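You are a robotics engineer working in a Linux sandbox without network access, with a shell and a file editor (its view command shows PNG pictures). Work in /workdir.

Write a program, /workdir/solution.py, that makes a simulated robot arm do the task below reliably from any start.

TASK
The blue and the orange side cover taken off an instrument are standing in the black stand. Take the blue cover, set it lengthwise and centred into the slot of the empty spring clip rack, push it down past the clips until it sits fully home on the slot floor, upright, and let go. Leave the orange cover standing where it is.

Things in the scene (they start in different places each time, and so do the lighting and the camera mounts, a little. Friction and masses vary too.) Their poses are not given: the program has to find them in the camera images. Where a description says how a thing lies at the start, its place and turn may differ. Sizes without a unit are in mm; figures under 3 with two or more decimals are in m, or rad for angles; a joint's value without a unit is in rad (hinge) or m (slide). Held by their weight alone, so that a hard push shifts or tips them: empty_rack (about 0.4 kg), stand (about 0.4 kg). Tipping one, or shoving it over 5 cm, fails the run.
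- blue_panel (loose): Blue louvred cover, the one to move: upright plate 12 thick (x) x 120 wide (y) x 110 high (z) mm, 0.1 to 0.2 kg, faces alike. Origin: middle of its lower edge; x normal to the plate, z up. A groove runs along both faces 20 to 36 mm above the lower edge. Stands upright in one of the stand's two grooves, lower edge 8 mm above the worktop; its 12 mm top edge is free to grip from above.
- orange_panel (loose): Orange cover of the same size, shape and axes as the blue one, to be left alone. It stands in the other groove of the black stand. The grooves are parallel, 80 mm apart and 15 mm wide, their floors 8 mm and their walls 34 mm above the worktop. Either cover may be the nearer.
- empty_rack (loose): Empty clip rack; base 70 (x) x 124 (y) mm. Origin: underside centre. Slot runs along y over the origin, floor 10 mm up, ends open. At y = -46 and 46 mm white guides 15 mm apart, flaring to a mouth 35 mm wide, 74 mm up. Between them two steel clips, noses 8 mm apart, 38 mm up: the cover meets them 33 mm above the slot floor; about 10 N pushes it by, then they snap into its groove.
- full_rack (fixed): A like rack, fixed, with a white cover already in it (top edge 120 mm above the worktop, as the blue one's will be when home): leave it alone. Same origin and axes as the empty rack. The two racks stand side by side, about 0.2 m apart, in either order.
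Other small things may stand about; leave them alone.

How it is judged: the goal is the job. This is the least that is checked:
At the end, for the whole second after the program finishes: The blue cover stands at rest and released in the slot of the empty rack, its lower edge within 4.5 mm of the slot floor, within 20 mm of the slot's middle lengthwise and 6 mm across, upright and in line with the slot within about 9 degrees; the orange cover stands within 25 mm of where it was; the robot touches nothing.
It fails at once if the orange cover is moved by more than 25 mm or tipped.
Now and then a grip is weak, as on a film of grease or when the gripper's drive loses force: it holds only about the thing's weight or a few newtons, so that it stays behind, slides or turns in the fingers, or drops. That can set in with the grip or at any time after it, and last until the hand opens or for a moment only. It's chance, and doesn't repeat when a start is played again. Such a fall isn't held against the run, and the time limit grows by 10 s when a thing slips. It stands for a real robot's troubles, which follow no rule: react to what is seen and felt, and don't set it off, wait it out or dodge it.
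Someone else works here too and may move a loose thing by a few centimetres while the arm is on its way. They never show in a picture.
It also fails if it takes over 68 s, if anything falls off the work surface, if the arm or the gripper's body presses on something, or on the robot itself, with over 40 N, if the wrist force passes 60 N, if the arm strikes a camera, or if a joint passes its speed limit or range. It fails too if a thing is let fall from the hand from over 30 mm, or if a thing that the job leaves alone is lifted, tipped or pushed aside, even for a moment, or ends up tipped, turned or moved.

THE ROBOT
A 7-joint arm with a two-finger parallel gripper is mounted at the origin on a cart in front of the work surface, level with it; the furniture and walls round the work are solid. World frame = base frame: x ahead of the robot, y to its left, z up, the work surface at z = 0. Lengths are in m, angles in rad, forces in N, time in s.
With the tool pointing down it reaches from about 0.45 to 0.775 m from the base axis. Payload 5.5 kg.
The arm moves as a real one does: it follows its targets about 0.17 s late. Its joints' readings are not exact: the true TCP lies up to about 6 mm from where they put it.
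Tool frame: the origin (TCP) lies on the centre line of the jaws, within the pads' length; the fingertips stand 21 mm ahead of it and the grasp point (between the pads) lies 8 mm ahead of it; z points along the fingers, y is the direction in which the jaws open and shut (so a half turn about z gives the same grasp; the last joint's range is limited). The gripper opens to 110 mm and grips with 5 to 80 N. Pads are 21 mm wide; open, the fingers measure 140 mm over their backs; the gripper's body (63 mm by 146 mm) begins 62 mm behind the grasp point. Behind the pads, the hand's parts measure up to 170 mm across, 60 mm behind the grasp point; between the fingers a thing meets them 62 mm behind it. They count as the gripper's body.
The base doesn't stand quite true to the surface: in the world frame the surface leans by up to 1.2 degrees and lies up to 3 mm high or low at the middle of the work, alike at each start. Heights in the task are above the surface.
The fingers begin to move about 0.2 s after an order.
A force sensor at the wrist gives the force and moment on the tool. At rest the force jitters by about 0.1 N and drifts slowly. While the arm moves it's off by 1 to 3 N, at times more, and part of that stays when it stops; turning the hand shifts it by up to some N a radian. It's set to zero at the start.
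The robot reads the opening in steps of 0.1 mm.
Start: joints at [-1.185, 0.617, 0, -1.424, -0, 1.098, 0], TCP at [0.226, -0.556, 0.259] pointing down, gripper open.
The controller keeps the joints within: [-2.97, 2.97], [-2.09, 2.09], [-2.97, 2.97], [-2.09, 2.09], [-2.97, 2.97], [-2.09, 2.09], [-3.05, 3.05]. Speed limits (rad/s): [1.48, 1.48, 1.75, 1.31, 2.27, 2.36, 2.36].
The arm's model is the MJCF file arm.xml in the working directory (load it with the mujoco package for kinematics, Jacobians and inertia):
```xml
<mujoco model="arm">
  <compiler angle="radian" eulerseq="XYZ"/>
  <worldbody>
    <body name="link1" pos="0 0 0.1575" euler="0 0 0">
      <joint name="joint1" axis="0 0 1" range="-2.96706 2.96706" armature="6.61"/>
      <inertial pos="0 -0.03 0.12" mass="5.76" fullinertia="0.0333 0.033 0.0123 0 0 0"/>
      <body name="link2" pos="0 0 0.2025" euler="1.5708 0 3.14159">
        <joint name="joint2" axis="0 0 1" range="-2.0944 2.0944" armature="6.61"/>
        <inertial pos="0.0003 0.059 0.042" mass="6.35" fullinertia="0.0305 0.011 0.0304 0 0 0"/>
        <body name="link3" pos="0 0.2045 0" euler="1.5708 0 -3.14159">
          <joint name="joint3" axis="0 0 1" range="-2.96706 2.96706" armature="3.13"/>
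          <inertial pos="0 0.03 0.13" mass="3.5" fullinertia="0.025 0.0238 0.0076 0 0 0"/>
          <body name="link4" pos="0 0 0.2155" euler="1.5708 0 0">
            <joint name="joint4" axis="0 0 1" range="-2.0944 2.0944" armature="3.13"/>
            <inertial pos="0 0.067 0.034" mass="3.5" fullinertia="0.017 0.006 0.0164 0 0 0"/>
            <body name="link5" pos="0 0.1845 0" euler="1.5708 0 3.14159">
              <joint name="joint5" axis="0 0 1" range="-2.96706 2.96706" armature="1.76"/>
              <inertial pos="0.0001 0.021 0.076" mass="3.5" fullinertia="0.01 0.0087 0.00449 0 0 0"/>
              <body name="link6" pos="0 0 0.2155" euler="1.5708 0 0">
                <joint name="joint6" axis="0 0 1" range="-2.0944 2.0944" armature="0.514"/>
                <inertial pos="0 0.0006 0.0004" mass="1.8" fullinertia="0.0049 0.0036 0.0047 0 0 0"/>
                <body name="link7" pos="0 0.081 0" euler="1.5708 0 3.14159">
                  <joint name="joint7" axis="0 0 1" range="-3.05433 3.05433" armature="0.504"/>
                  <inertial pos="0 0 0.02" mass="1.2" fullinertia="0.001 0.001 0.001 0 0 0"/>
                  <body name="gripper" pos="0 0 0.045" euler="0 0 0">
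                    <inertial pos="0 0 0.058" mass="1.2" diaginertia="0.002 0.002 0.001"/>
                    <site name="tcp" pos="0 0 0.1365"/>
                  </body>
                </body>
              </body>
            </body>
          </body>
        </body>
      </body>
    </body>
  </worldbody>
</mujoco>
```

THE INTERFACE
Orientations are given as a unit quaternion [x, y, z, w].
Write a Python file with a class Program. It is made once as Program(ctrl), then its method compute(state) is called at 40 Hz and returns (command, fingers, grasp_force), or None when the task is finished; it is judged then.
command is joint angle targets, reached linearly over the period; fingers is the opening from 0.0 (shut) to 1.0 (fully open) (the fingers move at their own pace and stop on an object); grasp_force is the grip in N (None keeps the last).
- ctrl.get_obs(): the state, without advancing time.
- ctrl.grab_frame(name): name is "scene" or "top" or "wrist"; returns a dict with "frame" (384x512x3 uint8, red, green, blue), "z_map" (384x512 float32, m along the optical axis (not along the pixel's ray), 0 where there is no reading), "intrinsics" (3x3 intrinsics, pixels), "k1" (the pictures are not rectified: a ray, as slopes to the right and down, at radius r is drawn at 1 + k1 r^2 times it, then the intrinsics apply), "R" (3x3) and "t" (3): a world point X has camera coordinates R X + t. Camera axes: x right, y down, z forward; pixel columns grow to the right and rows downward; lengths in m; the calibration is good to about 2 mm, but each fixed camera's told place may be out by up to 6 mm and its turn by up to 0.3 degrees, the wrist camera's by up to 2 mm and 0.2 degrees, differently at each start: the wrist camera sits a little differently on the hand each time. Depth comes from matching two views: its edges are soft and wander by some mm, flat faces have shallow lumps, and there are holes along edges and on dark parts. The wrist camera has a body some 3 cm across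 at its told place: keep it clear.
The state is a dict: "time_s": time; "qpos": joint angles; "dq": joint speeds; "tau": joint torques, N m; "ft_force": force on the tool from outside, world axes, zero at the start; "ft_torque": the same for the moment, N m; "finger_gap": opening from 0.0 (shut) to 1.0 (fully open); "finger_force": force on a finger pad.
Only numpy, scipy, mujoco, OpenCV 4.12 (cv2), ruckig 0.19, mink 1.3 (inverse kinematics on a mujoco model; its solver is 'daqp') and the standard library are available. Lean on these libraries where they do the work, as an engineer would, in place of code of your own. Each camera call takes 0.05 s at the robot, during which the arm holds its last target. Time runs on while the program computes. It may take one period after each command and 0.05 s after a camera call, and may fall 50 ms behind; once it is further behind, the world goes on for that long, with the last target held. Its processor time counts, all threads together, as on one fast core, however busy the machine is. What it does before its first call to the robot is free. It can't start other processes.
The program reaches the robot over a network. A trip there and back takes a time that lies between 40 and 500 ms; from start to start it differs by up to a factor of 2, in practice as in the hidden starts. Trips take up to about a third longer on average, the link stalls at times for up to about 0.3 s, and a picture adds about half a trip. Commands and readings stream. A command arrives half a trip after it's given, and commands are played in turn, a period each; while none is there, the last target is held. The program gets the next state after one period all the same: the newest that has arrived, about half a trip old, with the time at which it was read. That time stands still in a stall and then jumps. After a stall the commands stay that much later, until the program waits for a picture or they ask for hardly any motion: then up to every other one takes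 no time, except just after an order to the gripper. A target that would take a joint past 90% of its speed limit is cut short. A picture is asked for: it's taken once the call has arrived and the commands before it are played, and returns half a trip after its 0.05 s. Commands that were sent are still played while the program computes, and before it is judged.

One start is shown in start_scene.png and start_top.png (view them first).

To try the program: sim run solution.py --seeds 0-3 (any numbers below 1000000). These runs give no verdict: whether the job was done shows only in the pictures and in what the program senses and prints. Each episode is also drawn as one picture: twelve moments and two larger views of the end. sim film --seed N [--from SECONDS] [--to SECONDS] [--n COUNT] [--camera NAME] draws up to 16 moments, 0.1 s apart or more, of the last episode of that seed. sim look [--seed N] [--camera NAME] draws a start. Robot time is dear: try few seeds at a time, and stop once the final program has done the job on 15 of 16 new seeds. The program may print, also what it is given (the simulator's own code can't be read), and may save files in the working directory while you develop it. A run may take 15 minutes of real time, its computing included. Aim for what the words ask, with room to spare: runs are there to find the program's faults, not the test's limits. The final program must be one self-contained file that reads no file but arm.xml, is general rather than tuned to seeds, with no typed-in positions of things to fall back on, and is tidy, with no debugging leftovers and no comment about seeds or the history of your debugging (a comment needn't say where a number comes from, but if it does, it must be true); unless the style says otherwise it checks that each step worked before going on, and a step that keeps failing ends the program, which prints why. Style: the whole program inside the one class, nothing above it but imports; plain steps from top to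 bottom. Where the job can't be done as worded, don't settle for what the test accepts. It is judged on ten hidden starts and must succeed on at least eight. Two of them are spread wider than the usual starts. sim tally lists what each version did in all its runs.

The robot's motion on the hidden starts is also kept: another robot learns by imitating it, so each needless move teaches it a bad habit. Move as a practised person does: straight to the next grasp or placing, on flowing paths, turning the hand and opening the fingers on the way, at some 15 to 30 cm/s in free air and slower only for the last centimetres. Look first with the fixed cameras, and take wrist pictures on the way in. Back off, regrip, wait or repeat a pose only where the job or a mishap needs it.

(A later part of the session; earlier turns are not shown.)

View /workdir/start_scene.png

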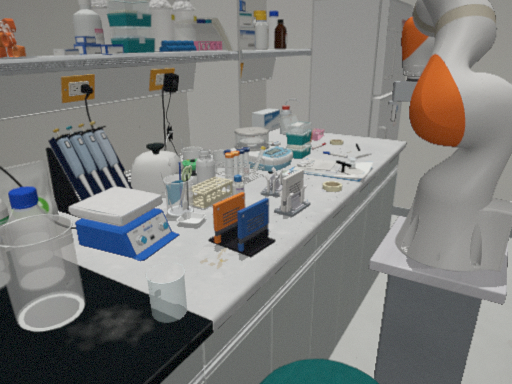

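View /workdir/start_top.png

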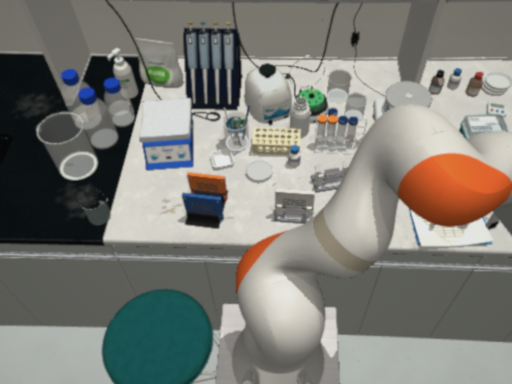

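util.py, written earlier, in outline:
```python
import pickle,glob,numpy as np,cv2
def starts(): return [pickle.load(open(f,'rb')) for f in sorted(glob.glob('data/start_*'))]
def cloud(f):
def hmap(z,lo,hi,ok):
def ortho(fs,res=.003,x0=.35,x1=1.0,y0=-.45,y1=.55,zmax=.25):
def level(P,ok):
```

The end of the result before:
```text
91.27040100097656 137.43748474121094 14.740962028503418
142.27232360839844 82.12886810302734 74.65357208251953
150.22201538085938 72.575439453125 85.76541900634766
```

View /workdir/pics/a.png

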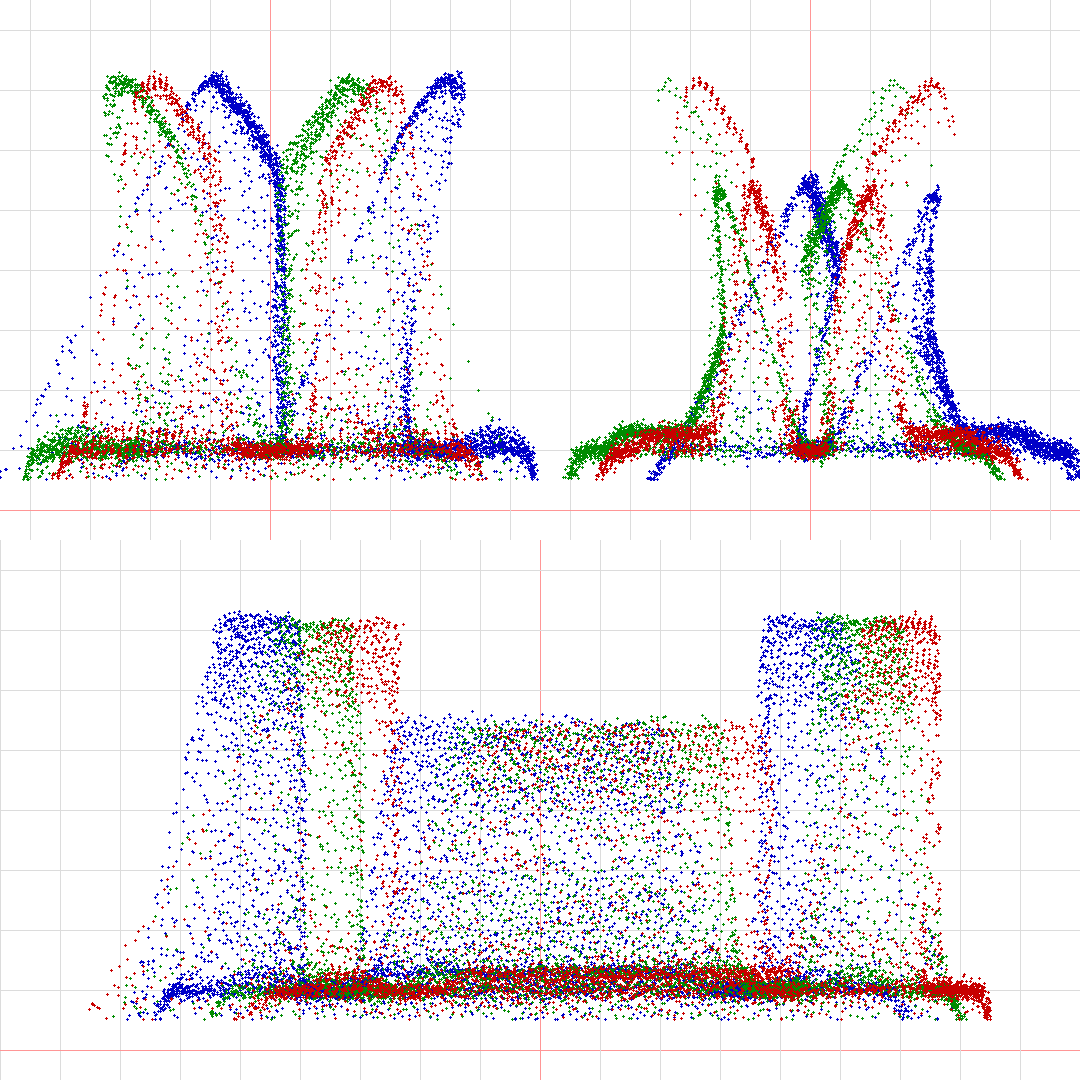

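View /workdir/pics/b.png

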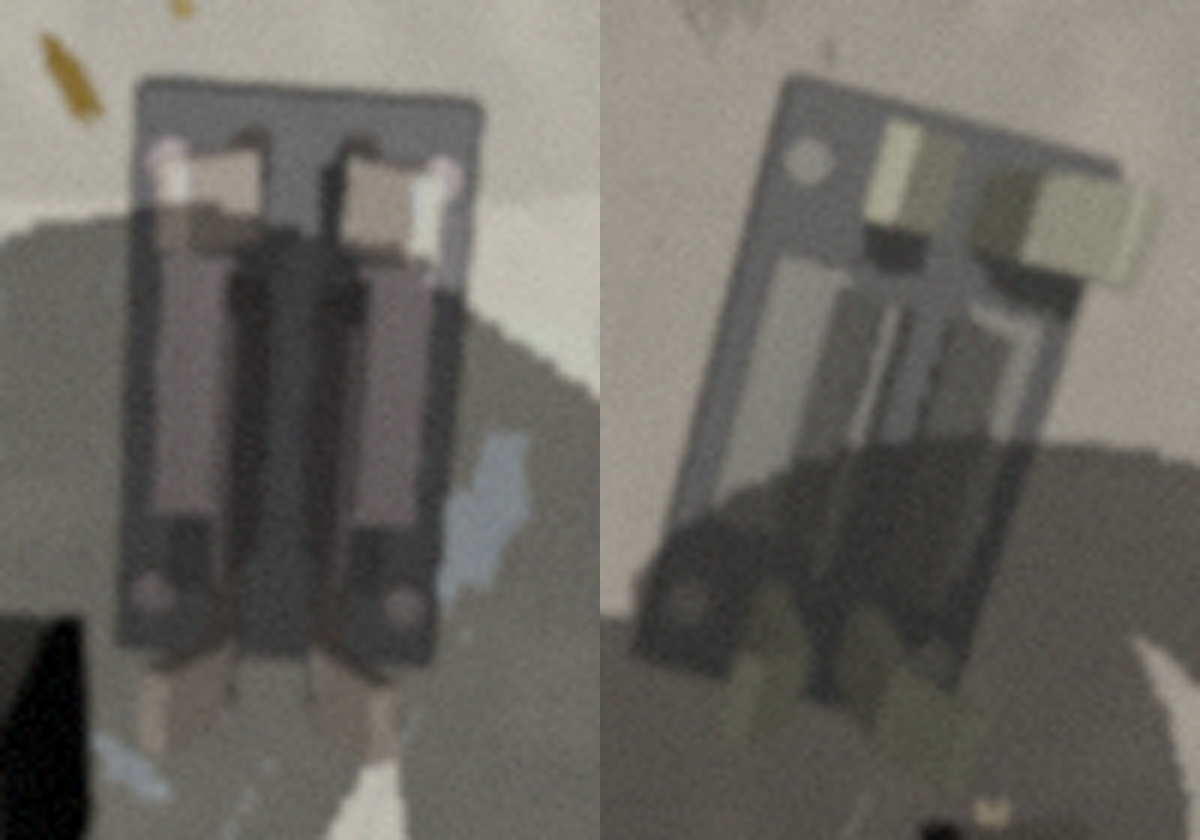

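```bash
cd /workdir; cat > solution.py <<'E'
import cv2
import mink
import mujoco
import numpy as np
import ruckig
from scipy.optimize import least_squares
from scipy.spatial import cKDTree
from scipy.spatial.transform import Rotation


class Program:
    """Moves the blue cover from its stand into the empty clip rack.

    Poses are 4x4 matrices in the world frame. Cover, rack and hand use the same axes: x along
    the cover's width, y across it, z up. Their origins are the middle of the cover's lower edge,
    the middle of the rack's underside and the grasp point. The wrist camera is on the hand's -x side.
    """

    DT = 0.025
    TRIES = 4

    # The things, m
    WIDTH, THICKNESS, HEIGHT = 0.120, 0.012, 0.110
    SLOT_FLOOR, CLIP_CONTACT, MOUTH = 0.010, 0.043, 0.074
    BLUE, ORANGE = (100, 122), (4, 20)  # hue ranges

    # The hand
    STROKE = 0.110
    HAND_IN_TOOL = np.array([[1, 0, 0, 0], [0, -1, 0, 0], [0, 0, -1, 0.008], [0, 0, 0, 1.0]])
    OPENING = 0.062
    GRIP_DEPTH = 0.035  # grasp point below the cover's top edge
    GRIP_FORCE = 40.0

    # The way, m and m/s
    LOOK_HEIGHT = 0.065  # grasp point above the cover's top edge, for its picture
    LOOK_BACK = 0.100  # held cover short of the rack, so that it does not hide it
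    CARRY_HEIGHT = 0.155  # held cover's lower edge above the worktop
    FAST, NEAR, SLOW, CREEP = 0.28, 0.16, 0.04, 0.004

    # Forces, N
    BUMP, SEATED, JAMMED = 10.0, 12.0, 28.0

    class Stop(Exception):
        """The job cannot go on."""

    def __init__(self, ctrl):
        self.ctrl = ctrl
        model = mujoco.MjModel.from_xml_path("arm.xml")
        self.target = mink.Configuration(model)
        self.reading = mink.Configuration(model)
        self.reach_task = mink.FrameTask("tcp", "site", position_cost=1.0, orientation_cost=0.3)
        self.elbow_task = mink.PostureTask(model, cost=[0, 0, 0.01, 0, 0, 0, 0])
        self.elbow_task.set_target(np.zeros(7))
        speeds = [1.48, 1.48, 1.75, 1.31, 2.27, 2.36, 2.36]
        self.limits = [
            mink.ConfigurationLimit(model, min_distance_from_limits=0.03),
            mink.VelocityLimit(model, {f"joint{i + 1}": 0.8 * v for i, v in enumerate(speeds)}),
        ]
        self.rack_shape = cKDTree(self.rack_surface())
        self.rays = {}
        self.camera_skew = 0.0
        self.fingers = 1.0
        self.speed = 0.0
        self.state = None
        self.job = self.steps()

    def compute(self, state):
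        self.state = state
        try:
            next(self.job)
        except StopIteration:
            return None
        except self.Stop as why:
            print(f"Stopped: {why}")
            return None
        return self.target.q, self.fingers, self.GRIP_FORCE

    # ------------------------------------------------------------------ the job

    def steps(self):
        self.target.update(self.state["qpos"])

        # 1. Find the blue cover with the fixed cameras.
        views = [self.picture("top"), self.picture("scene")]
        cover = self.find_blue_cover(views)
        stand = rack = None

        # 2. Swing over to it and take its exact pose from the wrist camera.
        self.fingers = self.OPENING / self.STROKE
        yield from self.swing_to(self.over(cover, self.LOOK_HEIGHT))
        cover, bench = yield from self.inspect_cover(cover)
        stand = cover

        for _ in range(self.TRIES):
            # 3. Grip it. The arm no longer hides the far rack from the top camera now.
            in_rack = rack is not None and self.stands_in(cover, rack)
            cover = self.straightened(cover, rack if in_rack else stand)
            if (yield from self.reach_down(cover)):
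                yield from self.close_hand()
                if rack is None:
                    rack = self.find_empty_rack(views + [self.picture("top")], bench)
                held = yield from self.gripped()
                grip = np.linalg.inv(self.hand()) @ cover

                # 4. Carry it to the rack and see how the rack stands and how the cover hangs.
                if held and not in_rack:
                    held = yield from self.carry(grip, rack)
                    if held:
                        rack, grip = yield from self.inspect_rack(grip, rack)

                # 5. Set it into the slot and push it home.
                if held:
                    yield from self.insert(grip, rack, in_rack)
                    cover = self.hand() @ grip

            # 6. Let go, rise and see where the cover is.
            yield from self.let_go(cover)
            cover, bench = yield from self.inspect_cover(cover)
            if rack is not None and self.is_home(cover, rack, bench):
                print("Done: the blue cover is home in the rack.")
                return
            print("The blue cover is not home yet: taking it again.")
        raise self.Stop(f"the blue cover is not home after {self.TRIES} tries.")

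    def inspect_cover(self, expected):
        """The standing cover's pose and the worktop's, from the wrist camera above it."""
        for _ in range(3):
            view = self.picture("wrist")
            cover, whole = self.fit_cover(view, expected)
            if whole:
                return cover, view["bench"]
            if cover is None:
                cover = self.find_blue_cover([self.picture("scene"), self.picture("top")], expected)
            expected = cover
            yield from self.swing_to(self.over(expected, self.LOOK_HEIGHT))
        raise self.Stop("the wrist camera does not get a clear view of the blue cover's top edge.")

    def reach_down(self, cover):
        """Bring the open fingers down on both sides of the cover; False if they bump into something."""
        zero = self.state["ft_force"]
        path = [self.over(cover, 0.04), self.over(cover, -self.GRIP_DEPTH)]
        if (yield from self.glide(path, self.NEAR, blend=0.025,
                                  abort=lambda: np.linalg.norm(self.state["ft_force"] - zero) > self.BUMP)):
            return True
        print("The fingers bumped into something on the way down.")
        self.target.update(self.state["qpos"])
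        return False

    def close_hand(self):
        self.fingers = 0.0
        yield

    def gripped(self):
        """Wait for the fingers to close; True if they hold the cover firmly."""
        firm = lambda: self.holding() and self.state["finger_force"] > 0.6 * self.GRIP_FORCE
        if (yield from self.wait_for(firm, 1.5)):
            return True
        print(f"No firm grip: {self.gap() * 1000:.1f} mm, {self.state['finger_force']:.0f} N.")
        return False

    def carry(self, grip, rack):
        """Lift the cover out and take it to just short of the rack; False if it is lost."""
        cover = self.hand() @ grip
        height = (np.linalg.inv(rack) @ cover)[2, 3]
        path = [cover @ self.shift(z=self.CARRY_HEIGHT - height), self.short_of(rack)]
        lost = lambda: not self.holding()
        hands = [pose @ np.linalg.inv(grip) for pose in path]
        if ((yield from self.glide([self.hand() @ self.shift(z=0.02)], 0.1, end_speed=0.1, abort=lost))
                and (yield from self.glide(hands, self.FAST, blend=0.08, abort=lost))):
            return True
        print("The cover slipped out of the fingers.")
        return False

    def inspect_rack(self, grip, expected):
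        """The rack's pose and the cover's pose in the hand, from one wrist picture."""
        for _ in range(3):
            view = self.picture("wrist")
            grip = self.fit_grip(view, grip)
            rack, clear = self.fit_rack(view, expected)
            if clear:
                return rack, grip
            expected = rack
            yield from self.glide([self.short_of(rack) @ np.linalg.inv(grip)], self.NEAR)
        raise self.Stop("the wrist camera does not get a clear view of the empty rack.")

    def insert(self, grip, rack, in_rack):
        at = lambda z: rack @ self.shift(z=z) @ np.linalg.inv(grip)
        zero = self.state["ft_force"]
        push = lambda: (self.state["ft_force"] - zero) @ rack[:3, 2]
        jammed = lambda: push() > self.JAMMED
        if not in_rack:
            yield from self.glide([at(self.CARRY_HEIGHT - 0.015), at(self.MOUTH - 0.005)], self.NEAR,
                                  end_speed=self.SLOW, blend=0.05, abort=jammed)
        yield from self.glide([at(self.SLOT_FLOOR + 0.003)], self.SLOW, end_speed=self.CREEP, abort=jammed)
        yield from self.glide([at(self.SLOT_FLOOR - 0.003)], self.CREEP, abort=lambda: push() > self.SEATED)
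        yield from self.wait_for(lambda: False, 0.6)

    def let_go(self, cover):
        self.fingers = self.OPENING / self.STROKE
        if not (yield from self.wait_for(lambda: self.gap() > self.THICKNESS + 0.006, 2.0)):
            raise self.Stop("the fingers do not open.")
        yield from self.swing_to(self.over(cover, self.LOOK_HEIGHT))

    # ------------------------------------------------------------------ poses

    @staticmethod
    def shift(x=0.0, y=0.0, z=0.0, heading=0.0, pitch=0.0, roll=0.0):
        pose = np.eye(4)
        pose[:3, :3] = Rotation.from_euler("ZYX", [heading, pitch, roll]).as_matrix()
        pose[:3, 3] = x, y, z
        return pose

    @staticmethod
    def numbers(pose):
        """x, y, z, heading, pitch, roll: the inverse of shift."""
        return np.r_[pose[:3, 3], Rotation.from_matrix(pose[:3, :3]).as_euler("ZYX")]

    @staticmethod
    def seen_from(pose, points):
        return (points - pose[:3, 3]) @ pose[:3, :3]

    @staticmethod
    def wrist_turn(pose):
        """The last joint's angle with the hand at this pose."""
        return (np.arctan2(pose[1, 3], pose[0, 3]) - np.arctan2(pose[1, 0], pose[0, 0])) % (2 * np.pi) - np.pi

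    def facing(self, pose):
        """The pose or its half turn, whichever the hand gets to more easily."""
        both = [pose, pose @ self.shift(heading=np.pi)]
        return max(both, key=lambda p: p[:3, 0] @ self.hand()[:3, 0] - 3 * (abs(self.wrist_turn(p)) > 2.95))

    def over(self, cover, height):
        return cover @ self.shift(z=self.HEIGHT + height)

    def short_of(self, rack):
        return rack @ self.shift(x=self.LOOK_BACK, z=self.CARRY_HEIGHT)

    def stands_in(self, cover, slot):
        x, y, _, heading = self.numbers(np.linalg.inv(slot) @ self.over(cover, 0))[:4]
        return abs(x) < 0.05 and abs(y) < 0.03 and abs(np.sin(heading)) < 0.15

    def straightened(self, cover, slot):
        """A cover may lean in its slot: its pose once the fingers have pushed it upright."""
        if not self.stands_in(cover, slot):
            return cover
        x, _, z, _, pitch, _ = self.numbers(np.linalg.inv(slot) @ cover)
        return slot @ self.shift(x=x, z=z, pitch=pitch)

    def is_home(self, cover, rack, bench):
        x, y, _, heading = self.numbers(np.linalg.inv(rack) @ cover)[:4]
        corners = [self.seen_from(bench, (cover @ self.shift(x=end * self.WIDTH / 2))[:3, 3]) for end in (-1, 1)]
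        gap = max(corner[2] for corner in corners) - self.SLOT_FLOOR
        print(f"Cover in the rack: {x * 1000:.1f} mm along, {y * 1000:.1f} mm across, {gap * 1000:.1f} mm up.")
        return self.stands_in(cover, rack) and abs(gap) < 0.003

    # ------------------------------------------------------------------ moving and feeling

    def hand(self, arm=None):
        tool = (arm or self.target).get_transform_frame_to_world("tcp", "site")
        return tool.as_matrix() @ self.HAND_IN_TOOL

    def gap(self):
        return self.state["finger_gap"] * self.STROKE

    def holding(self):
        return abs(self.gap() - self.THICKNESS) < 0.004

    def wait_for(self, condition, seconds):
        for _ in range(round(seconds / self.DT)):
            if condition():
                return True
            yield
        return False

    def swing_to(self, goal):
        """A free move, bent outwards if the straight line would pass too near the base."""
        middle = self.hand()
        middle[:3, 3] = (middle[:3, 3] + goal[:3, 3]) / 2
        start, end = self.waypoint(self.hand()), self.waypoint(goal)
        middle = (start + end) / 2
        least = min(0.47, np.hypot(*start[:2]), np.hypot(*end[:2]))
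        middle[:2] *= max(1.0, 2 * least / np.hypot(*middle[:2]) - 1)
        yield from self.glide([self.shift(*middle), goal], self.FAST, blend=np.inf)

    def waypoint(self, pose):
        """A pose's numbers, with the heading wound as the last joint's range allows."""
        point = self.numbers(pose)
        point[3] = np.arctan2(point[1], point[0]) + np.pi - self.wrist_turn(pose)
        return point

    def glide(self, poses, speed, end_speed=0.0, blend=0.0, abort=lambda: False):
        """Move the hand through the poses, rounding the corners; False if aborted."""
        corners = [self.waypoint(pose) for pose in [self.hand(), *poses]]
        scale = np.array([1, 1, 1, 0.2, 0.2, 0.2])
        u = np.linspace(0, 1, 60)[:, None]
        path = [corners[0]]
        for before, corner, after in zip(corners, corners[1:], corners[2:]):
            a, b = (corner + (end - corner) * min(1.0, blend / (np.linalg.norm((end - corner) * scale) + 1e-9))
                    for end in (before, after))
            path.extend((1 - u) ** 2 * a + 2 * u * (1 - u) * corner + u ** 2 * b)
        path = np.array([*path, corners[-1]])
        along = np.r_[0, np.cumsum(np.linalg.norm(np.diff(path, axis=0) * scale, axis=1))]

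        plan, timing = ruckig.InputParameter(1), ruckig.Trajectory(1)
        plan.current_position, plan.current_velocity = [0.0], [self.speed]
        plan.target_position, plan.target_velocity = [along[-1]], [end_speed]
        plan.max_velocity, plan.max_acceleration, plan.max_jerk = [speed], [0.7], [5.0]
        ruckig.Ruckig(1).calculate(plan, timing)

        self.speed = 0.0
        for t in np.linspace(0, timing.duration, max(1, round(timing.duration / self.DT)) + 1)[1:]:
            if abort():
                return False
            distance = timing.at_time(t)[0][0]
            self.aim(self.shift(*(np.interp(distance, along, column) for column in path.T)))
            yield
        if np.linalg.norm(self.hand()[:3, 3] - poses[-1][:3, 3]) > 0.003:
            raise self.Stop(f"the arm does not reach {poses[-1][:3, 3].round(3)}.")
        self.speed = end_speed
        return True

    def aim(self, pose):
        self.reach_task.set_target(mink.SE3.from_matrix(pose @ np.linalg.inv(self.HAND_IN_TOOL)))
        velocity = mink.solve_ik(self.target, [self.reach_task, self.elbow_task], self.DT, "daqp",
                                 damping=1e-6, limits=self.limits)
        self.target.integrate_inplace(velocity, self.DT)

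    # ------------------------------------------------------------------ seeing

    def picture(self, name):
        """A camera's points in the world with their colours, and the worktop's pose among them."""
        shot = self.ctrl.grab_frame(name)
        depth = shot["z_map"]
        if name not in self.rays:
            pixels = np.dstack(np.meshgrid(*map(np.arange, depth.shape[::-1]))).astype(np.float32)
            slopes = cv2.undistortPoints(pixels.reshape(-1, 1, 2), shot["intrinsics"],
                                         np.array([shot["k1"], 0, 0, 0]))
            self.rays[name] = np.dstack([slopes.reshape(pixels.shape), np.ones_like(depth)])
        valid = depth > 0
        points = ((self.rays[name] * depth[..., None])[valid] - shot["t"]) @ shot["R"]
        hsv = cv2.cvtColor(shot["frame"], cv2.COLOR_RGB2HSV)[valid]
        view = {"points": points, "hsv": hsv}

        if name == "wrist":
            camera = np.linalg.inv(np.r_[np.c_[shot["R"], shot["t"]], [[0, 0, 0, 1]]])
            if self.mount is None:
                raise self.Stop("no mount")
            view["hand"] = camera @ np.linalg.inv(self.mount)
        view["bench"] = self.fit_worktop(points, 0.0015 if name == "wrist" else 0.008)
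        return view
E
```

```bash
cd /workdir; python - <<'E'
from util import *
import mujoco
m=mujoco.MjModel.from_xml_path('arm.xml');d=mujoco.MjData(m)
D=starts();X=[pickle.load(open(f,'rb')) for f in sorted(glob.glob('data/ex_*'))]
s=D[0];d.qpos[:]=s['st']['qpos'];mujoco.mj_forward(m,d);R=d.site_xmat[0].reshape(3,3).copy();p=d.site_xpos[0].copy();f=s['wrist']
c=R.T@(-f['R'].T@f['t']-p);Rc=f['R']@R
def tool(f):
    P,ok=cloud(f);return ((P[ok]@f['R'].T+f['t'])@Rc+c)
def est(f):
    q=tool(f);q=q[(q[:,2]>-.02)&(q[:,2]<.017)&(abs(q[:,0]+.011)<.004)&(abs(q[:,1])<.08)]
    L,Rr=q[q[:,1]<0],q[q[:,1]>0]
    a=np.percentile(L[:,1],[5,50,95]);b=np.percentile(Rr[:,1],[95,50,5])
    return np.r_[(a+b)/2,(b-a)/2,np.median(q[:,0])]*1e3
for s in D: print(s['top']['t'],est(s['wrist']))
for x in X:
    print(x[0][0][1]['t'])
    for i in (1,2,5,7,9): print('   ',est(x[0][i][1]))
ims=[]
for f in (D[0]['wrist'],X[0][0][2][1]):
    q=tool(f);q=q[(q[:,2]>-.04)&(q[:,2]<.04)]
    ims.append(np.hstack([scat(q[:,1],-q[:,2],(-80,80),(-35,40)),scat(q[:,0],-q[:,2],(-30,30),(-35,40))]))
cv2.imwrite('pics/a.png',np.vstack(ims))
E
```

View /workdir/pics/a.png

```text
[0.0478 0.4502 1.2959] [ -1.3258  -1.3724  -1.4169  67.9282  60.4666  55.1074 -10.348 ]
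[0.0493 0.4234 1.3003] [  0.7087   0.5719   0.7881  67.7517  60.5618  55.2528 -10.7562]
[0.0506 0.4399 1.3282] [ -0.9803  -1.0382  -1.0558  67.8017  60.6166  55.421  -10.0724]
[0.0403 0.4435 1.3169] [ -0.9197  -0.7691  -0.8683  68.1774  60.4026  55.3891 -11.254 ]
[0.0159 0.4304 1.3314] [ -1.1728  -1.238   -1.382   67.8023  59.8983  55.1433 -11.3016]
[0.0459 0.4439 1.2893] [ -0.8083  -0.9294  -0.69    67.425   59.3244  54.7457 -12.0343]
[0.0449 0.4465 1.3275] [ -1.0866  -1.1092  -1.2285  67.5928  59.1084  54.931  -12.8938]
[0.0451 0.438  1.292 ] [ -0.1894  -0.2815  -0.1653  67.9165  59.9772  55.0161 -11.424 ]
[0.0439 0.4465 1.3267] [  0.5598   0.3652   0.4531  67.537   60.3938  55.1284 -10.3977]
[0.0505 0.4422 1.3212] [  0.08    -0.1316  -0.0892  67.8965  60.1903  55.1957 -10.9129]
[0.0379 0.4497 1.3247] [ -1.5889  -1.5815  -1.602   67.8138  59.8687  54.8377 -11.4418]
[0.036  0.4386 1.3016] [ -1.2056  -0.9179  -1.3507  67.367   60.1374  54.7037 -10.2359]
[0.0478 0.4502 1.2959]
    [ -1.6459  -1.564   -1.4383  40.6695  34.1963  28.2284 -10.5703]
    [ -1.5976  -1.3352  -1.2785  40.5748  34.0653  27.9327 -10.5213]
    [ -1.6298  -1.4794  -1.409   40.5763  33.9051  27.9573 -10.5157]
    [ -1.6305  -1.3598  -1.3002  40.6787  34.1573  28.2303 -10.4983]
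    [ -1.5437  -1.5059  -1.4571  40.4958  34.0718  28.0616 -10.5721]
[0.0493 0.4234 1.3003]
    [  0.6052   0.4254   0.375   40.5954  33.9736  27.7809 -10.8189]
    [  0.5855   0.586    0.567   40.6181  33.9795  27.7436 -10.8349]
    [  0.4561   0.5247   0.5852  40.6892  33.7981  27.6803 -10.7854]
    [  0.5862   0.4878   0.4565  40.5393  33.7998  27.7701 -10.8109]
    [  0.6333   0.5732   0.6976  40.4839  34.0399  27.9379 -10.8386]
[0.0506 0.4399 1.3282]
    [ -1.1106  -0.8268  -0.9936  40.6191  34.1656  28.0299 -10.1571]
    [ -0.9379  -0.7107  -1.1031  40.488   33.9947  27.6693 -10.1021]
    [ -0.9592  -0.8924  -1.0083  40.5516  33.9968  27.8882 -10.0585]
    [ -0.9596  -0.9236  -1.1658  40.393   33.9298  27.7881 -10.1487]
    [ -0.9497  -0.7057  -0.8996  40.3546  34.026   27.991  -10.132 ]
[0.0403 0.4435 1.3169]
    [ -0.7984  -0.5422  -0.7311  40.7394  33.9322  27.9427 -11.3623]
    [ -0.7736  -0.4874  -0.7169  40.7782  33.8324  27.8266 -11.4038]
    [ -0.8063  -0.5977  -0.6714  40.7742  33.8356  27.9236 -11.3867]
    [ -0.7848  -0.4428  -0.64    40.6088  33.7282  27.9946 -11.3665]
    [ -0.7676  -0.6439  -0.7544  40.7286  33.9142  27.9641 -11.3389]
[0.0459 0.4439 1.2893]
    [ -0.9521  -0.742   -0.5006  40.3649  33.2867  27.5111 -12.2253]
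    [ -0.7712  -0.5213  -0.3974  40.1719  33.1129  27.4758 -12.2293]
    [ -0.7198  -0.4401  -0.4771  40.2213  33.1703  27.55   -12.2174]
    [ -0.7049  -0.7204  -0.461   40.0273  33.1456  27.3947 -12.2425]
    [ -0.805   -0.7356  -0.581   40.172   33.2685  27.643  -12.2531]
[0.0449 0.4465 1.3275]
    [ -1.2747  -1.0837  -1.0881  40.4575  33.0725  27.6095 -13.1598]
    [ -1.3521  -0.89    -1.1175  40.4439  33.1518  27.6917 -13.1216]
    [ -1.3817  -1.3436  -1.0425  40.5395  33.2026  27.6043 -13.0953]
    [ -1.562   -0.9784  -1.1739  40.5969  32.8994  27.5907 -13.0979]
    [ -1.404   -0.8614  -0.9635  40.4608  33.0924  27.6325 -13.1471]
```

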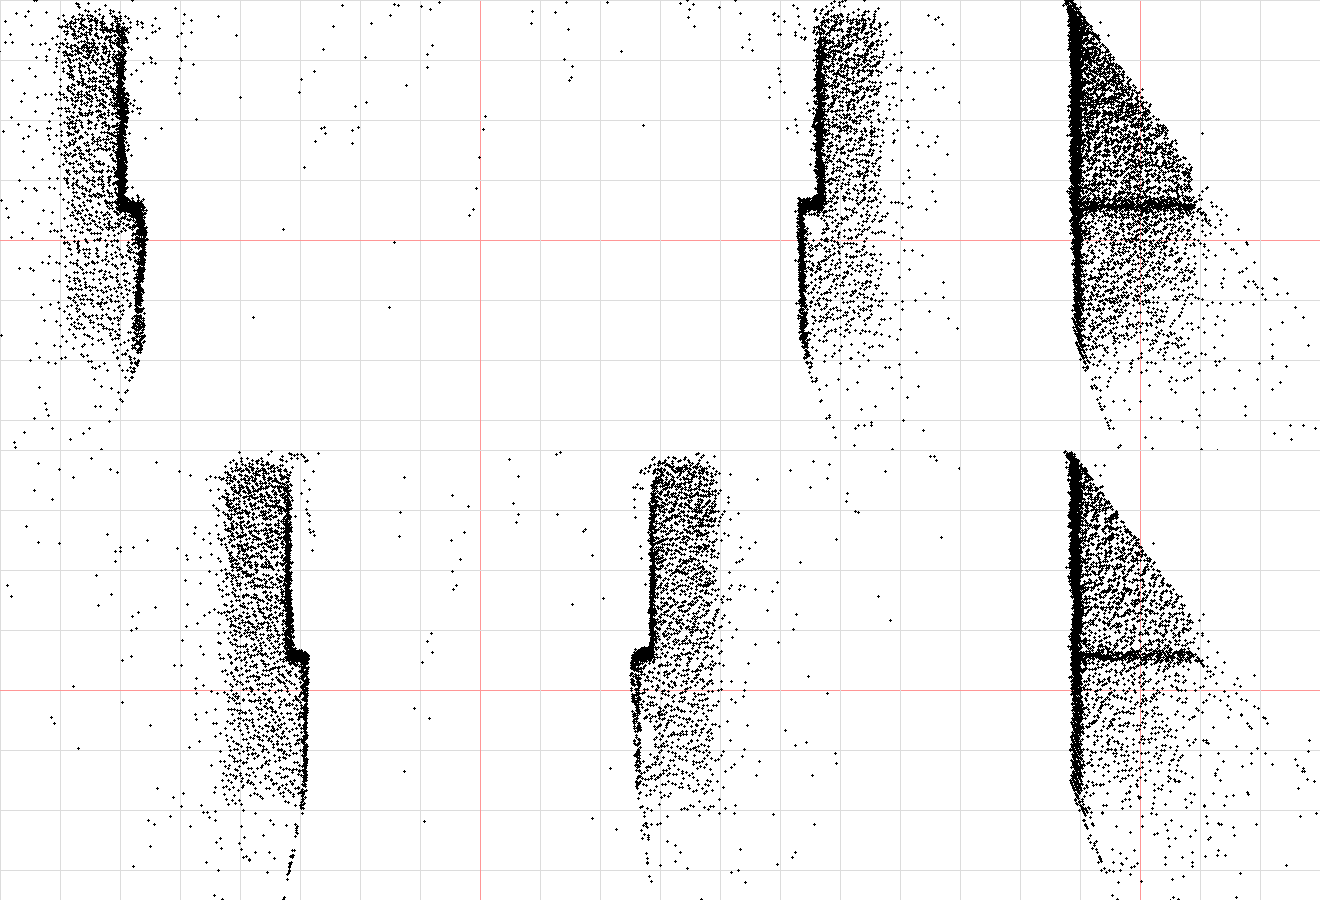

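```bash
cd /workdir; python - <<'E'
s=open('solution.py').read()
s=s[:s.index("    def picture(self, name):")]
s+='''    def picture(self, name):
        """A camera's points in the world with their colours, and the worktop's pose among them."""
        shot = self.ctrl.grab_frame(name)
        depth = shot["z_map"]
        if name not in self.rays:
            pixels = np.dstack(np.meshgrid(*map(np.arange, depth.shape[::-1]))).astype(np.float32)
            slopes = cv2.undistortPoints(pixels.reshape(-1, 1, 2), shot["intrinsics"],
                                         np.array([shot["k1"], 0, 0, 0]))
            self.rays[name] = np.dstack([slopes.reshape(pixels.shape), np.ones_like(depth)])
        camera = np.linalg.inv(np.r_[np.c_[shot["R"], shot["t"]], [[0, 0, 0, 1]]])
        if name == "wrist":
            camera = camera @ self.shift(x=self.camera_skew)
        valid = depth > 0
        points = (self.rays[name] * depth[..., None])[valid] @ camera[:3, :3].T + camera[:3, 3]
        hsv = cv2.cvtColor(shot["frame"], cv2.COLOR_RGB2HSV)[valid]
        bench = self.fit_worktop(points, 0.0015 if name == "wrist" else 0.008)
        return {"points": points, "hsv": hsv, "camera": camera, "bench": bench}

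    def calibrate_wrist_camera(self):
        """With the arm at rest: where the camera sits, corrected so that the fingers look symmetric."""
        view = self.picture("wrist")
        x, y, z = self.seen_from(self.hand(), view["points"]).T
        inner_faces = (abs(x) < 0.007) & (abs(z - 0.028) < 0.012) & (abs(abs(y) - self.gap() / 2) < 0.01)
        sides = [y[inner_faces & (side * y > 0)] for side in (-1, 1)]
        if min(map(len, sides)) < 20:
            raise self.Stop("the wrist camera does not see the fingers.")
        self.camera_skew = -np.mean([np.median(side) for side in sides])
        self.mount = np.linalg.inv(self.hand()) @ view["camera"] @ self.shift(x=self.camera_skew)

    def fit_worktop(self, points, noise):
        points = points[::7]
        points = points[(abs(points[:, 2]) < 0.025) & (np.hypot(*points[:, :2].T) < 0.9)]
        design, on = np.c_[points[:, :2], np.ones(len(points))], np.ones(len(points), bool)
        for tolerance in noise * np.array([4, 2, 1.5, 1, 1, 1]):
            plane = np.linalg.lstsq(design[on], points[on, 2], rcond=None)[0]
            on = abs(design @ plane - points[:, 2]) < tolerance
        return self.shift(z=plane[2], pitch=-plane[0], roll=plane[1])

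    def cells(self, points):
        """The points' cells in a map of the half plane ahead of the robot, and which lie on the map."""
        index = np.floor(points[:, :2] / self.CELL).astype(int) + [0, self.MAP[1] // 2]
        inside = ((index >= 0) & (index < self.MAP)).all(axis=1)
        return tuple(index[inside].T), inside

    @staticmethod
    def coloured(view, hues):
        hue, saturation, _ = view["hsv"].T
        return view["points"][(hue >= hues[0]) & (hue <= hues[1]) & (saturation > 70)]

    def upper_parts(self, view, hues):
        """Clusters of points, in the worktop's frame, shaped like the top of a standing cover of that colour."""
        points = self.seen_from(view["bench"], self.coloured(view, hues))
        points = points[(points[:, 2] > 0.09) & (points[:, 2] < 0.2)]
        cells, inside = self.cells(points)
        filled = np.zeros(self.MAP, np.uint8)
        filled[cells] = 1
        labels = cv2.connectedComponents(cv2.dilate(filled, np.ones((2, 2), np.uint8)))[1][cells]
        parts = []
        for label in np.flatnonzero(np.bincount(labels) > 40):
            part = points[inside][labels == label]
            breadth, length = np.sqrt(12 * np.linalg.eigvalsh(np.cov(part[:, :2].T)))
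            if 0.06 < length < 0.15 and breadth < 0.4 * length and np.percentile(part[:, 2], 90) > 0.102:
                parts.append(part)
        return parts

    def line_through(self, points):
        """A level pose at the points' mean, with x along them."""
        direction = np.linalg.eigh(np.cov(points[:, :2].T))[1][:, 1]
        return self.shift(*points.mean(axis=0), heading=np.arctan2(direction[1], direction[0]))

    def find_blue_cover(self, views):
        """The rough pose of the blue cover: the blue plate that stands nearest to an orange one."""
        for view in views:
            pairs = [(np.linalg.norm(blue.mean(axis=0) - orange.mean(axis=0)), blue)
                     for blue in self.upper_parts(view, self.BLUE) for orange in self.upper_parts(view, self.ORANGE)]
            distance, blue = min(pairs, key=lambda pair: pair[0], default=(np.inf, None))
            if distance < 0.12:
                cover = self.line_through(blue)
                cover[2, 3] = self.STAND_FLOOR
                return self.facing(view["bench"] @ cover)
        raise self.Stop("the blue cover is not to be seen standing beside the orange one.")

    def fit_top_edge(self, points):
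        """A pose on a cover's top face, with x along it, and the x of the two ends of what is seen of it."""
        edge = self.line_through(points[points[:, 2] > np.median(points[:, 2])])
        x, _, z = self.seen_from(edge, points).T
        slices = np.floor(x / 0.004)
        crest = np.array([((k + 0.5) * 0.004, np.percentile(z[slices == k], 85)) for k in np.unique(slices)])
        slope, height = siegelslopes(crest[:, 1], crest[:, 0])
        face = points[abs(z - height - slope * x) < 0.002]
        edge = self.line_through(face)
        x, _, z = self.seen_from(edge, face).T
        edge = edge @ self.shift(pitch=-np.arctan(np.polyfit(x, z, 1)[0]))
        return edge, face

    def fit_cover(self, view, expected):
        """The standing cover's pose in a wrist picture (None if absent), and whether its whole top is seen."""
        near = self.seen_from(view["bench"], expected[:3, 3])[:2]
        away = lambda part: np.linalg.norm(part[:, :2].mean(axis=0) - near)
        part = min(self.upper_parts(view, self.BLUE), key=away, default=None)
        if part is None or away(part) > 0.1:
            return None, False
        edge, face = self.fit_top_edge(part)
        edge = self.facing(view["bench"] @ edge)
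        local = self.seen_from(np.linalg.inv(view["bench"]) @ edge, face)
        (near_end, far_end), sides = np.percentile(local[:, 0], [0.5, 99.5]), np.percentile(local[:, 1], [5, 95])
        whole = abs(far_end - near_end - self.WIDTH) < 0.008
        middle = (near_end + far_end) / 2 if whole else near_end + self.WIDTH / 2
        return edge @ self.shift(middle, sides.mean(), -self.HEIGHT), whole

    def fit_grip(self, view, grip):
        """The held cover's pose in the hand, from the near end of its top edge."""
        points = self.seen_from(view["camera"] @ np.linalg.inv(self.mount), self.coloured(view, self.BLUE))
        points = points[(abs(points[:, 1]) < 0.01) & (points[:, 2] > -0.05) & (points[:, 0] < -0.013)]
        if len(points) < 100:
            return None
        edge, face = self.fit_top_edge(points)
        slope, height = np.polyfit(face[:, 0], face[:, 2], 1)
        edge = self.shift(z=height, pitch=-np.arctan(slope))
        near_end = np.percentile(self.seen_from(edge, face)[:, 0], 1)
        return edge @ self.shift(x=near_end + self.WIDTH / 2, z=-self.HEIGHT)

    def height_map(self, view):
        """The highest point above the worktop in each cell, leaving out the arm; NaN where nothing is seen."""
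        points = self.seen_from(view["bench"], view["points"])
        points = points[(points[:, 2] > -0.03) & (points[:, 2] < 0.14)]
        cells, inside = self.cells(points)
        heights = np.full(self.MAP, np.nan, np.float32)
        np.fmax.at(heights, cells, points[inside, 2])
        return heights

    def match_rack(self, heights, allowed, headings):
        """Best x, y, heading and score for a narrow ridge of a rack's length, low, and with room around it."""
        raised = ((heights > 0.025) & (heights < 0.085)).astype(np.float32)
        flat, tall = (heights < 0.02).astype(np.float32), (heights > 0.095).astype(np.float32)
        u, v = np.mgrid[-17:18, -17:18] * self.CELL
        best = (0, 0, 0, -np.inf)
        for heading in headings:
            x = abs(u * np.cos(heading) + v * np.sin(heading))
            y = abs(v * np.cos(heading) - u * np.sin(heading))
            ridge = (x < 0.055) & (y < 0.018)
            around = (x < 0.08) & (y < 0.055) & ((x > 0.063) | (y > 0.03))
            share = lambda image, area: cv2.filter2D(image, -1, (area / area.sum()).astype(np.float32))
            score = (share(raised - 0.5 * flat, ridge) - 2 * share(raised, around)
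                     - 5 * share(tall, (x < 0.07) & (y < 0.04)))
            score[~allowed] = -np.inf
            cell = np.unravel_index(np.argmax(score), self.MAP)
            if score[cell] > best[3]:
                best = (self.grid[0][cell], self.grid[1][cell], heading, score[cell])
        return best

    def find_empty_rack(self, views):
        """The empty rack's rough pose from the fixed cameras."""
        heights = np.fmax.reduce([self.height_map(view) for view in views])
        radius = np.hypot(*self.grid)
        x, y, heading, score = self.match_rack(heights, (radius > 0.38) & (radius < 0.8),
                                               np.radians(np.arange(0, 180, 10)))
        self.score = score
        if score < 0.15:
            raise self.Stop("the empty rack is not to be seen.")
        return self.facing(views[0]["bench"] @ self.shift(x, y, heading=heading))

    @staticmethod
    def rack_surface():
        """Points on the upper parts of one quarter of the rack: a guide and half a clip."""
        guide = (0.039, 0.053), [(7.5, 35), (7.5, 56), (17.5, 73), (21.5, 71), (12.5, 55), (12.5, 35)]
        clip = (0.0, 0.030), [(5, 33), (4, 38), (10, 54), (11.5, 54), (10.5, 35)]
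        points = []
        for (start, end), outline in (guide, clip):
            profile = np.vstack([np.linspace(a, b, 40) for a, b in zip(outline, outline[1:])]) / 1000
            points += [np.c_[np.full(len(profile), x), profile] for x in np.arange(start, end + 1e-6, 0.0005)]
        return np.vstack(points)

    def fit_rack(self, view, expected):
        """The empty rack's pose in a wrist picture, and whether enough of it is seen to trust that."""
        x, y, _, heading = self.numbers(np.linalg.inv(view["bench"]) @ expected)[:4]
        near = np.hypot(self.grid[0] - x, self.grid[1] - y) < 0.08
        guess = self.match_rack(self.height_map(view), near, heading + np.radians(np.arange(-32, 33, 8)))[:3]
        place = lambda p: view["bench"] @ self.shift(p[0], p[1], heading=p[2])
        local = self.seen_from(place(guess), view["points"])
        points = view["points"][(abs(local - [0, 0, 0.06]) < [0.07, 0.035, 0.017]).all(axis=1)]
        if len(points) < 100:
            return expected, False
        misfit = lambda p: self.rack_shape.query(abs(self.seen_from(place(p), points)))[0]
        for noise in (0.004, 0.001):
            guess = least_squares(misfit, guess, loss="cauchy", f_scale=noise, x_scale=[1, 1, 20],
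                                  ftol=1e-4, max_nfev=20).x
        on_rack = misfit(guess) < 0.002
        x, y, z = self.seen_from(place(guess), points[on_rack]).T
        guides = sum(np.sum((z > 0.06) & (end * x > 0) & (side * y > 0)) > 15 for end in (-1, 1) for side in (-1, 1))
        self.score = (on_rack.mean(), guides, len(points))
        return place(guess), guides >= 3 and on_rack.mean() > 0.6
'''
s=s.replace("from scipy.spatial.transform import Rotation\n","from scipy.spatial.transform import Rotation\nfrom scipy.stats import siegelslopes\n")
s=s.replace("SLOT_FLOOR, CLIP_CONTACT, MOUTH = 0.010,","STAND_FLOOR, SLOT_FLOOR, CLIP_CONTACT, MOUTH = 0.008, 0.010,")
s=s.replace("    TRIES = 4\n","    TRIES = 4\n    CELL, MAP = 0.005, (180, 320)  # overhead maps: a cell's size, and cells along x and y\n")
s=s.replace("        self.rays = {}\n","        self.grid = (np.indices(self.MAP) + 0.5 - np.array([0, self.MAP[1] // 2])[:, None, None]) * self.CELL\n        self.rays = {}\n        self.mount = None\n")
s=s.replace('self.picture("top")], bench)','self.picture("top")])')
s=s.replace('        views = [self.picture("top"), self','        self.calibrate_wrist_camera()\n        views = [self.picture("top"), self')
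open('solution.py','w').write(s)
E
cat > t1.py <<'E'
from util import *
from solution import Program
import time
class C:
    def grab_frame(s,n): return s.f
def mk(st):
    c=C();p=Program(c);p.state=st;p.target.update(st['qpos']);return c,p
def pic(p,n,f): p.ctrl.f=f;return p.picture(n)
def fm(p,T): n=p.numbers(T);return np.r_[n[:3]*1e3,np.degrees(n[3:])].round(1)
if __name__=='__main__':
  D=starts();X=[pickle.load(open(f,'rb')) for f in sorted(glob.glob('data/ex_*'))]
  for k,d in enumerate(D):
    c,p=mk(d['st']);c.f=d['wrist'];t=time.process_time();p.calibrate_wrist_camera()
    V=[pic(p,n,d[n]) for n in('top','scene')];cv=p.find_blue_cover(V);t1=time.process_time()
    try:c2=fm(p,p.find_blue_cover(V[1:]))[:4]
    except Exception as e:c2='--'
    t2=time.process_time()
    try:r=fm(p,p.find_empty_rack(V))[:4]
    except p.Stop:r='--'
    print(k,round(p.camera_skew*1e3,2),fm(p,cv)[:4],c2,r,p.score,'t',round(t1-t,2),round(time.process_time()-t2,2))
    for x in X:
        if np.allclose(x[0][0][1]['t'],d['top']['t']):
            for i in (1,2,5):
                t=time.process_time();T,w=p.fit_cover(pic(p,'wrist',x[0][i][1]),cv);print('     cover',fm(p,T),w,round(time.process_time()-t,2))
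            r=p.find_empty_rack(V+[pic(p,'top',x[0][3][1])]);print('     rough rack',fm(p,r),p.score)
            for i in (6,7,8,9):
                t=time.process_time();T,w=p.fit_rack(pic(p,'wrist',x[0][i][1]),r);print('     rack',fm(p,T),w,p.score,round(time.process_time()-t,2))
E
OMP_NUM_THREADS=1 python t1.py
```

```text
0 -1.55 [476.  199.4   5.1  89.8] [467.8 204.4   3.5  89. ] [632.5 -12.5   0.9 110. ] 0.26743925 t 0.13 0.18
     cover [476.6 205.4   8.6  86.9   0.4  -0.7] True 0.03
     cover [476.5 205.6   8.7  86.9   0.4  -0.7] True 0.02
     cover [476.5 207.4   8.8  86.8   0.2  -0.7] False 0.02
     rough rack [ 452.5 -172.5    3.   100.     0.9    0. ] 0.61220163
     rack [ 452.5 -172.5    3.   100.     0.9    0. ] False 0.61220163 0.12
     rack [ 452.5 -172.5    3.   100.     0.9    0. ] False 0.61220163 0.12
     rack [ 442.  -169.6    3.9  104.7    0.8   -0.6] True (np.float64(0.8449062341611758), np.int64(4), 1973) 0.3
     rack [ 441.8 -169.6    3.9  104.9    0.8   -0.6] True (np.float64(0.8536585365853658), np.int64(4), 1968) 0.28
1 0.51 [507.5 392.4   2.4 118. ] [503.6 401.7   1.  122.9] [477.5  62.5  -1.5  70. ] 0.6938512 t 0.13 0.18
     cover [515.3 390.    7.2 121.    0.5  -0.3] True 0.02
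     cover [515.2 390.1   7.2 121.1   0.5  -0.2] True 0.02
     cover [515.  390.5   7.3 121.    0.4  -0.2] True 0.02
     rough rack [477.5  62.5  -1.5  70.    0.6  -0.4] 0.4980347
     rack [478.6  59.8   1.8  75.3   0.3  -0.7] True (np.float64(0.850709438618137), np.int64(4), 1621) 0.33
     rack [478.7  59.9   1.8  75.6   0.3  -0.7] True (np.float64(0.866709594333548), np.int64(4), 1553) 0.28
     rack [476.3  56.5   2.   77.6   0.4  -0.8] False (np.float64(0.7170418006430869), np.int64(1), 311) 0.27
     rack [476.9  57.1   2.   77.2   0.4  -0.8] False (np.float64(0.7231270358306189), np.int64(1), 307) 0.23
2 -1.04 [557.5 201.4  13.   65.2] [554.8 209.1  -1.1  68.3] [427.6 572.4  -1.7  90. ] 0.27281258 t 0.12 0.21
     cover [559.6 204.6   8.5  71.5   0.3  -0.6] True 0.03
     cover [559.5 204.8   8.5  71.6   0.2  -0.6] True 0.02
     cover [560.1 206.4   8.6  71.5   0.2  -0.6] False 0.02
     rough rack [ 572.4 -282.5   12.   120.     1.    -0.1] 0.59097147
     rack [ 572.4 -282.5   12.   120.     1.    -0.1] False 0.59097147 0.13
     rack [ 572.4 -282.5   12.   120.     1.    -0.1] False 0.59097147 0.14
     rack [ 563.6 -275.     5.8  109.7    0.8   -0.3] False (np.float64(0.8244853737811484), np.int64(2), 923) 0.26
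     rack [ 563.5 -274.7    5.8  109.7    0.8   -0.3] False (np.float64(0.8179133858267716), np.int64(2), 1016) 0.27
3 -0.98 [510.9 175.    6.9 100.2] [515.5 189.4   8.8  99.8] [612.5 -72.5   4.2  80. ] 0.65704584 t 0.12 0.22
     cover [519.3 181.9   8.5  99.4   0.5  -0.5] True 0.02
     cover [519.6 181.8   8.5  99.4   0.6  -0.6] True 0.02
     cover [518.6 184.    8.7  99.4   0.4  -0.5] False 0.02
     rough rack [607.5 -72.5   4.2  80.    1.1  -0.3] 0.6227972
     rack [597.7 -47.8   2.6  81.7   0.3  -0.7] True (np.float64(0.8810450250138966), np.int64(4), 1799) 0.28
     rack [597.9 -47.8   2.6  81.5   0.3  -0.7] True (np.float64(0.8831041257367387), np.int64(4), 2036) 0.38
     rack [597.3 -48.9   3.1  81.1   0.5  -0.8] False (np.float64(0.8803165182987142), np.int64(2), 1011) 0.24
     rack [597.1 -48.9   3.1  81.5   0.5  -0.8] False (np.float64(0.8657205240174672), np.int64(2), 916) 0.25
4 -1.45 [462.7 351.8   5.6  84.3] [469.4 366.8   6.7  86.5] [ 527.5 -132.5    7.1   70. ] 0.5610094 t 0.14 0.19
5 -0.85 [550.2 174.8  -0.4  76.2] [551.4 185.4  11.   76.2] [667.5 -52.5  -4.5 180. ] 0.33337504 t 0.14 0.21
     cover [557.7 177.1   8.6  75.5   0.3  -0.7] True 0.02
     cover [557.7 177.1   8.6  75.5   0.3  -0.7] True 0.02
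     cover [558.1 178.8   8.5  75.6   0.2  -0.7] False 0.02
     rough rack [ 627.5 -267.5   -1.1  110.     0.9    0.2] 0.5784886
     rack [ 627.5 -267.5   -1.1  110.     0.9    0.2] False 0.5784886 0.14
     rack [ 627.5 -267.5   -1.1  110.     0.9    0.2] False 0.5784886 0.13
     rack [ 632.6 -264.2    6.9  108.8    0.8   -0.4] False (np.float64(0.851304347826087), np.int64(2), 1150) 0.31
     rack [ 632.7 -264.8    6.9  108.5    0.8   -0.4] False (np.float64(0.8530884808013356), np.int64(2), 1198) 0.25
6 -1.29 [428.5 196.9   5.6  84.6] [439.8 214.9   9.   85.4] [547.5 -67.5   1.8  90. ] 0.5178278 t 0.12 0.21
     cover [437.2 202.5   7.7  81.3   0.4  -0.6] True 0.02
     cover [437.1 202.3   7.7  81.3   0.4  -0.6] True 0.02
     cover [437.4 204.3   7.6  81.4   0.4  -0.6] False 0.02
     rough rack [552.5 -72.5   1.9  80.    0.8  -0.4] 0.4445487
     rack [544.8 -68.3   3.6  86.1   0.5  -0.6] False (np.float64(0.9130737134909597), np.int64(2), 1438) 0.28
     rack [544.9 -68.2   3.6  85.6   0.5  -0.6] False (np.float64(0.913075780089153), np.int64(2), 1346) 0.23
     rack [544.5 -69.1   4.   86.1   0.6  -0.6] True (np.float64(0.8487394957983193), np.int64(4), 1428) 0.28
     rack [544.3 -69.7   4.   85.7   0.6  -0.6] True (np.float64(0.8510028653295129), np.int64(4), 1396) 0.3
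7 -0.33 [520.6 225.3  14.4  51.8] [518.9 236.6   4.   54.9] [422.6 582.4   0.4  90. ] 0.27902886 t 0.13 0.23
8 0.47 [513.5 111.9  11.4  51.9] [517.8 120.3   9.3  55.5] [ 632.5 -237.5    7.3   80. ] 0.34761432 t 0.14 0.21
9 -0.08 [408.8 293.9   9.1 108.3] [409.2 311.7   7.5 107.5] [ 627.5 -192.5    9.2   90. ] 0.5499648 t 0.13 0.19
10 -1.58 [481.3 150.6   7.8  87. ] [467.1 166.9   8.5  82.1] [ 647.5 -137.5    5.3   80. ] 0.35677812 t 0.12 0.18
11 -1.24 [410.4 183.7   2.8  67.5] [418.1 192.5   5.2  69.1] [627.5 -72.5   0.1 150. ] 0.44029945 t 0.13 0.19
```

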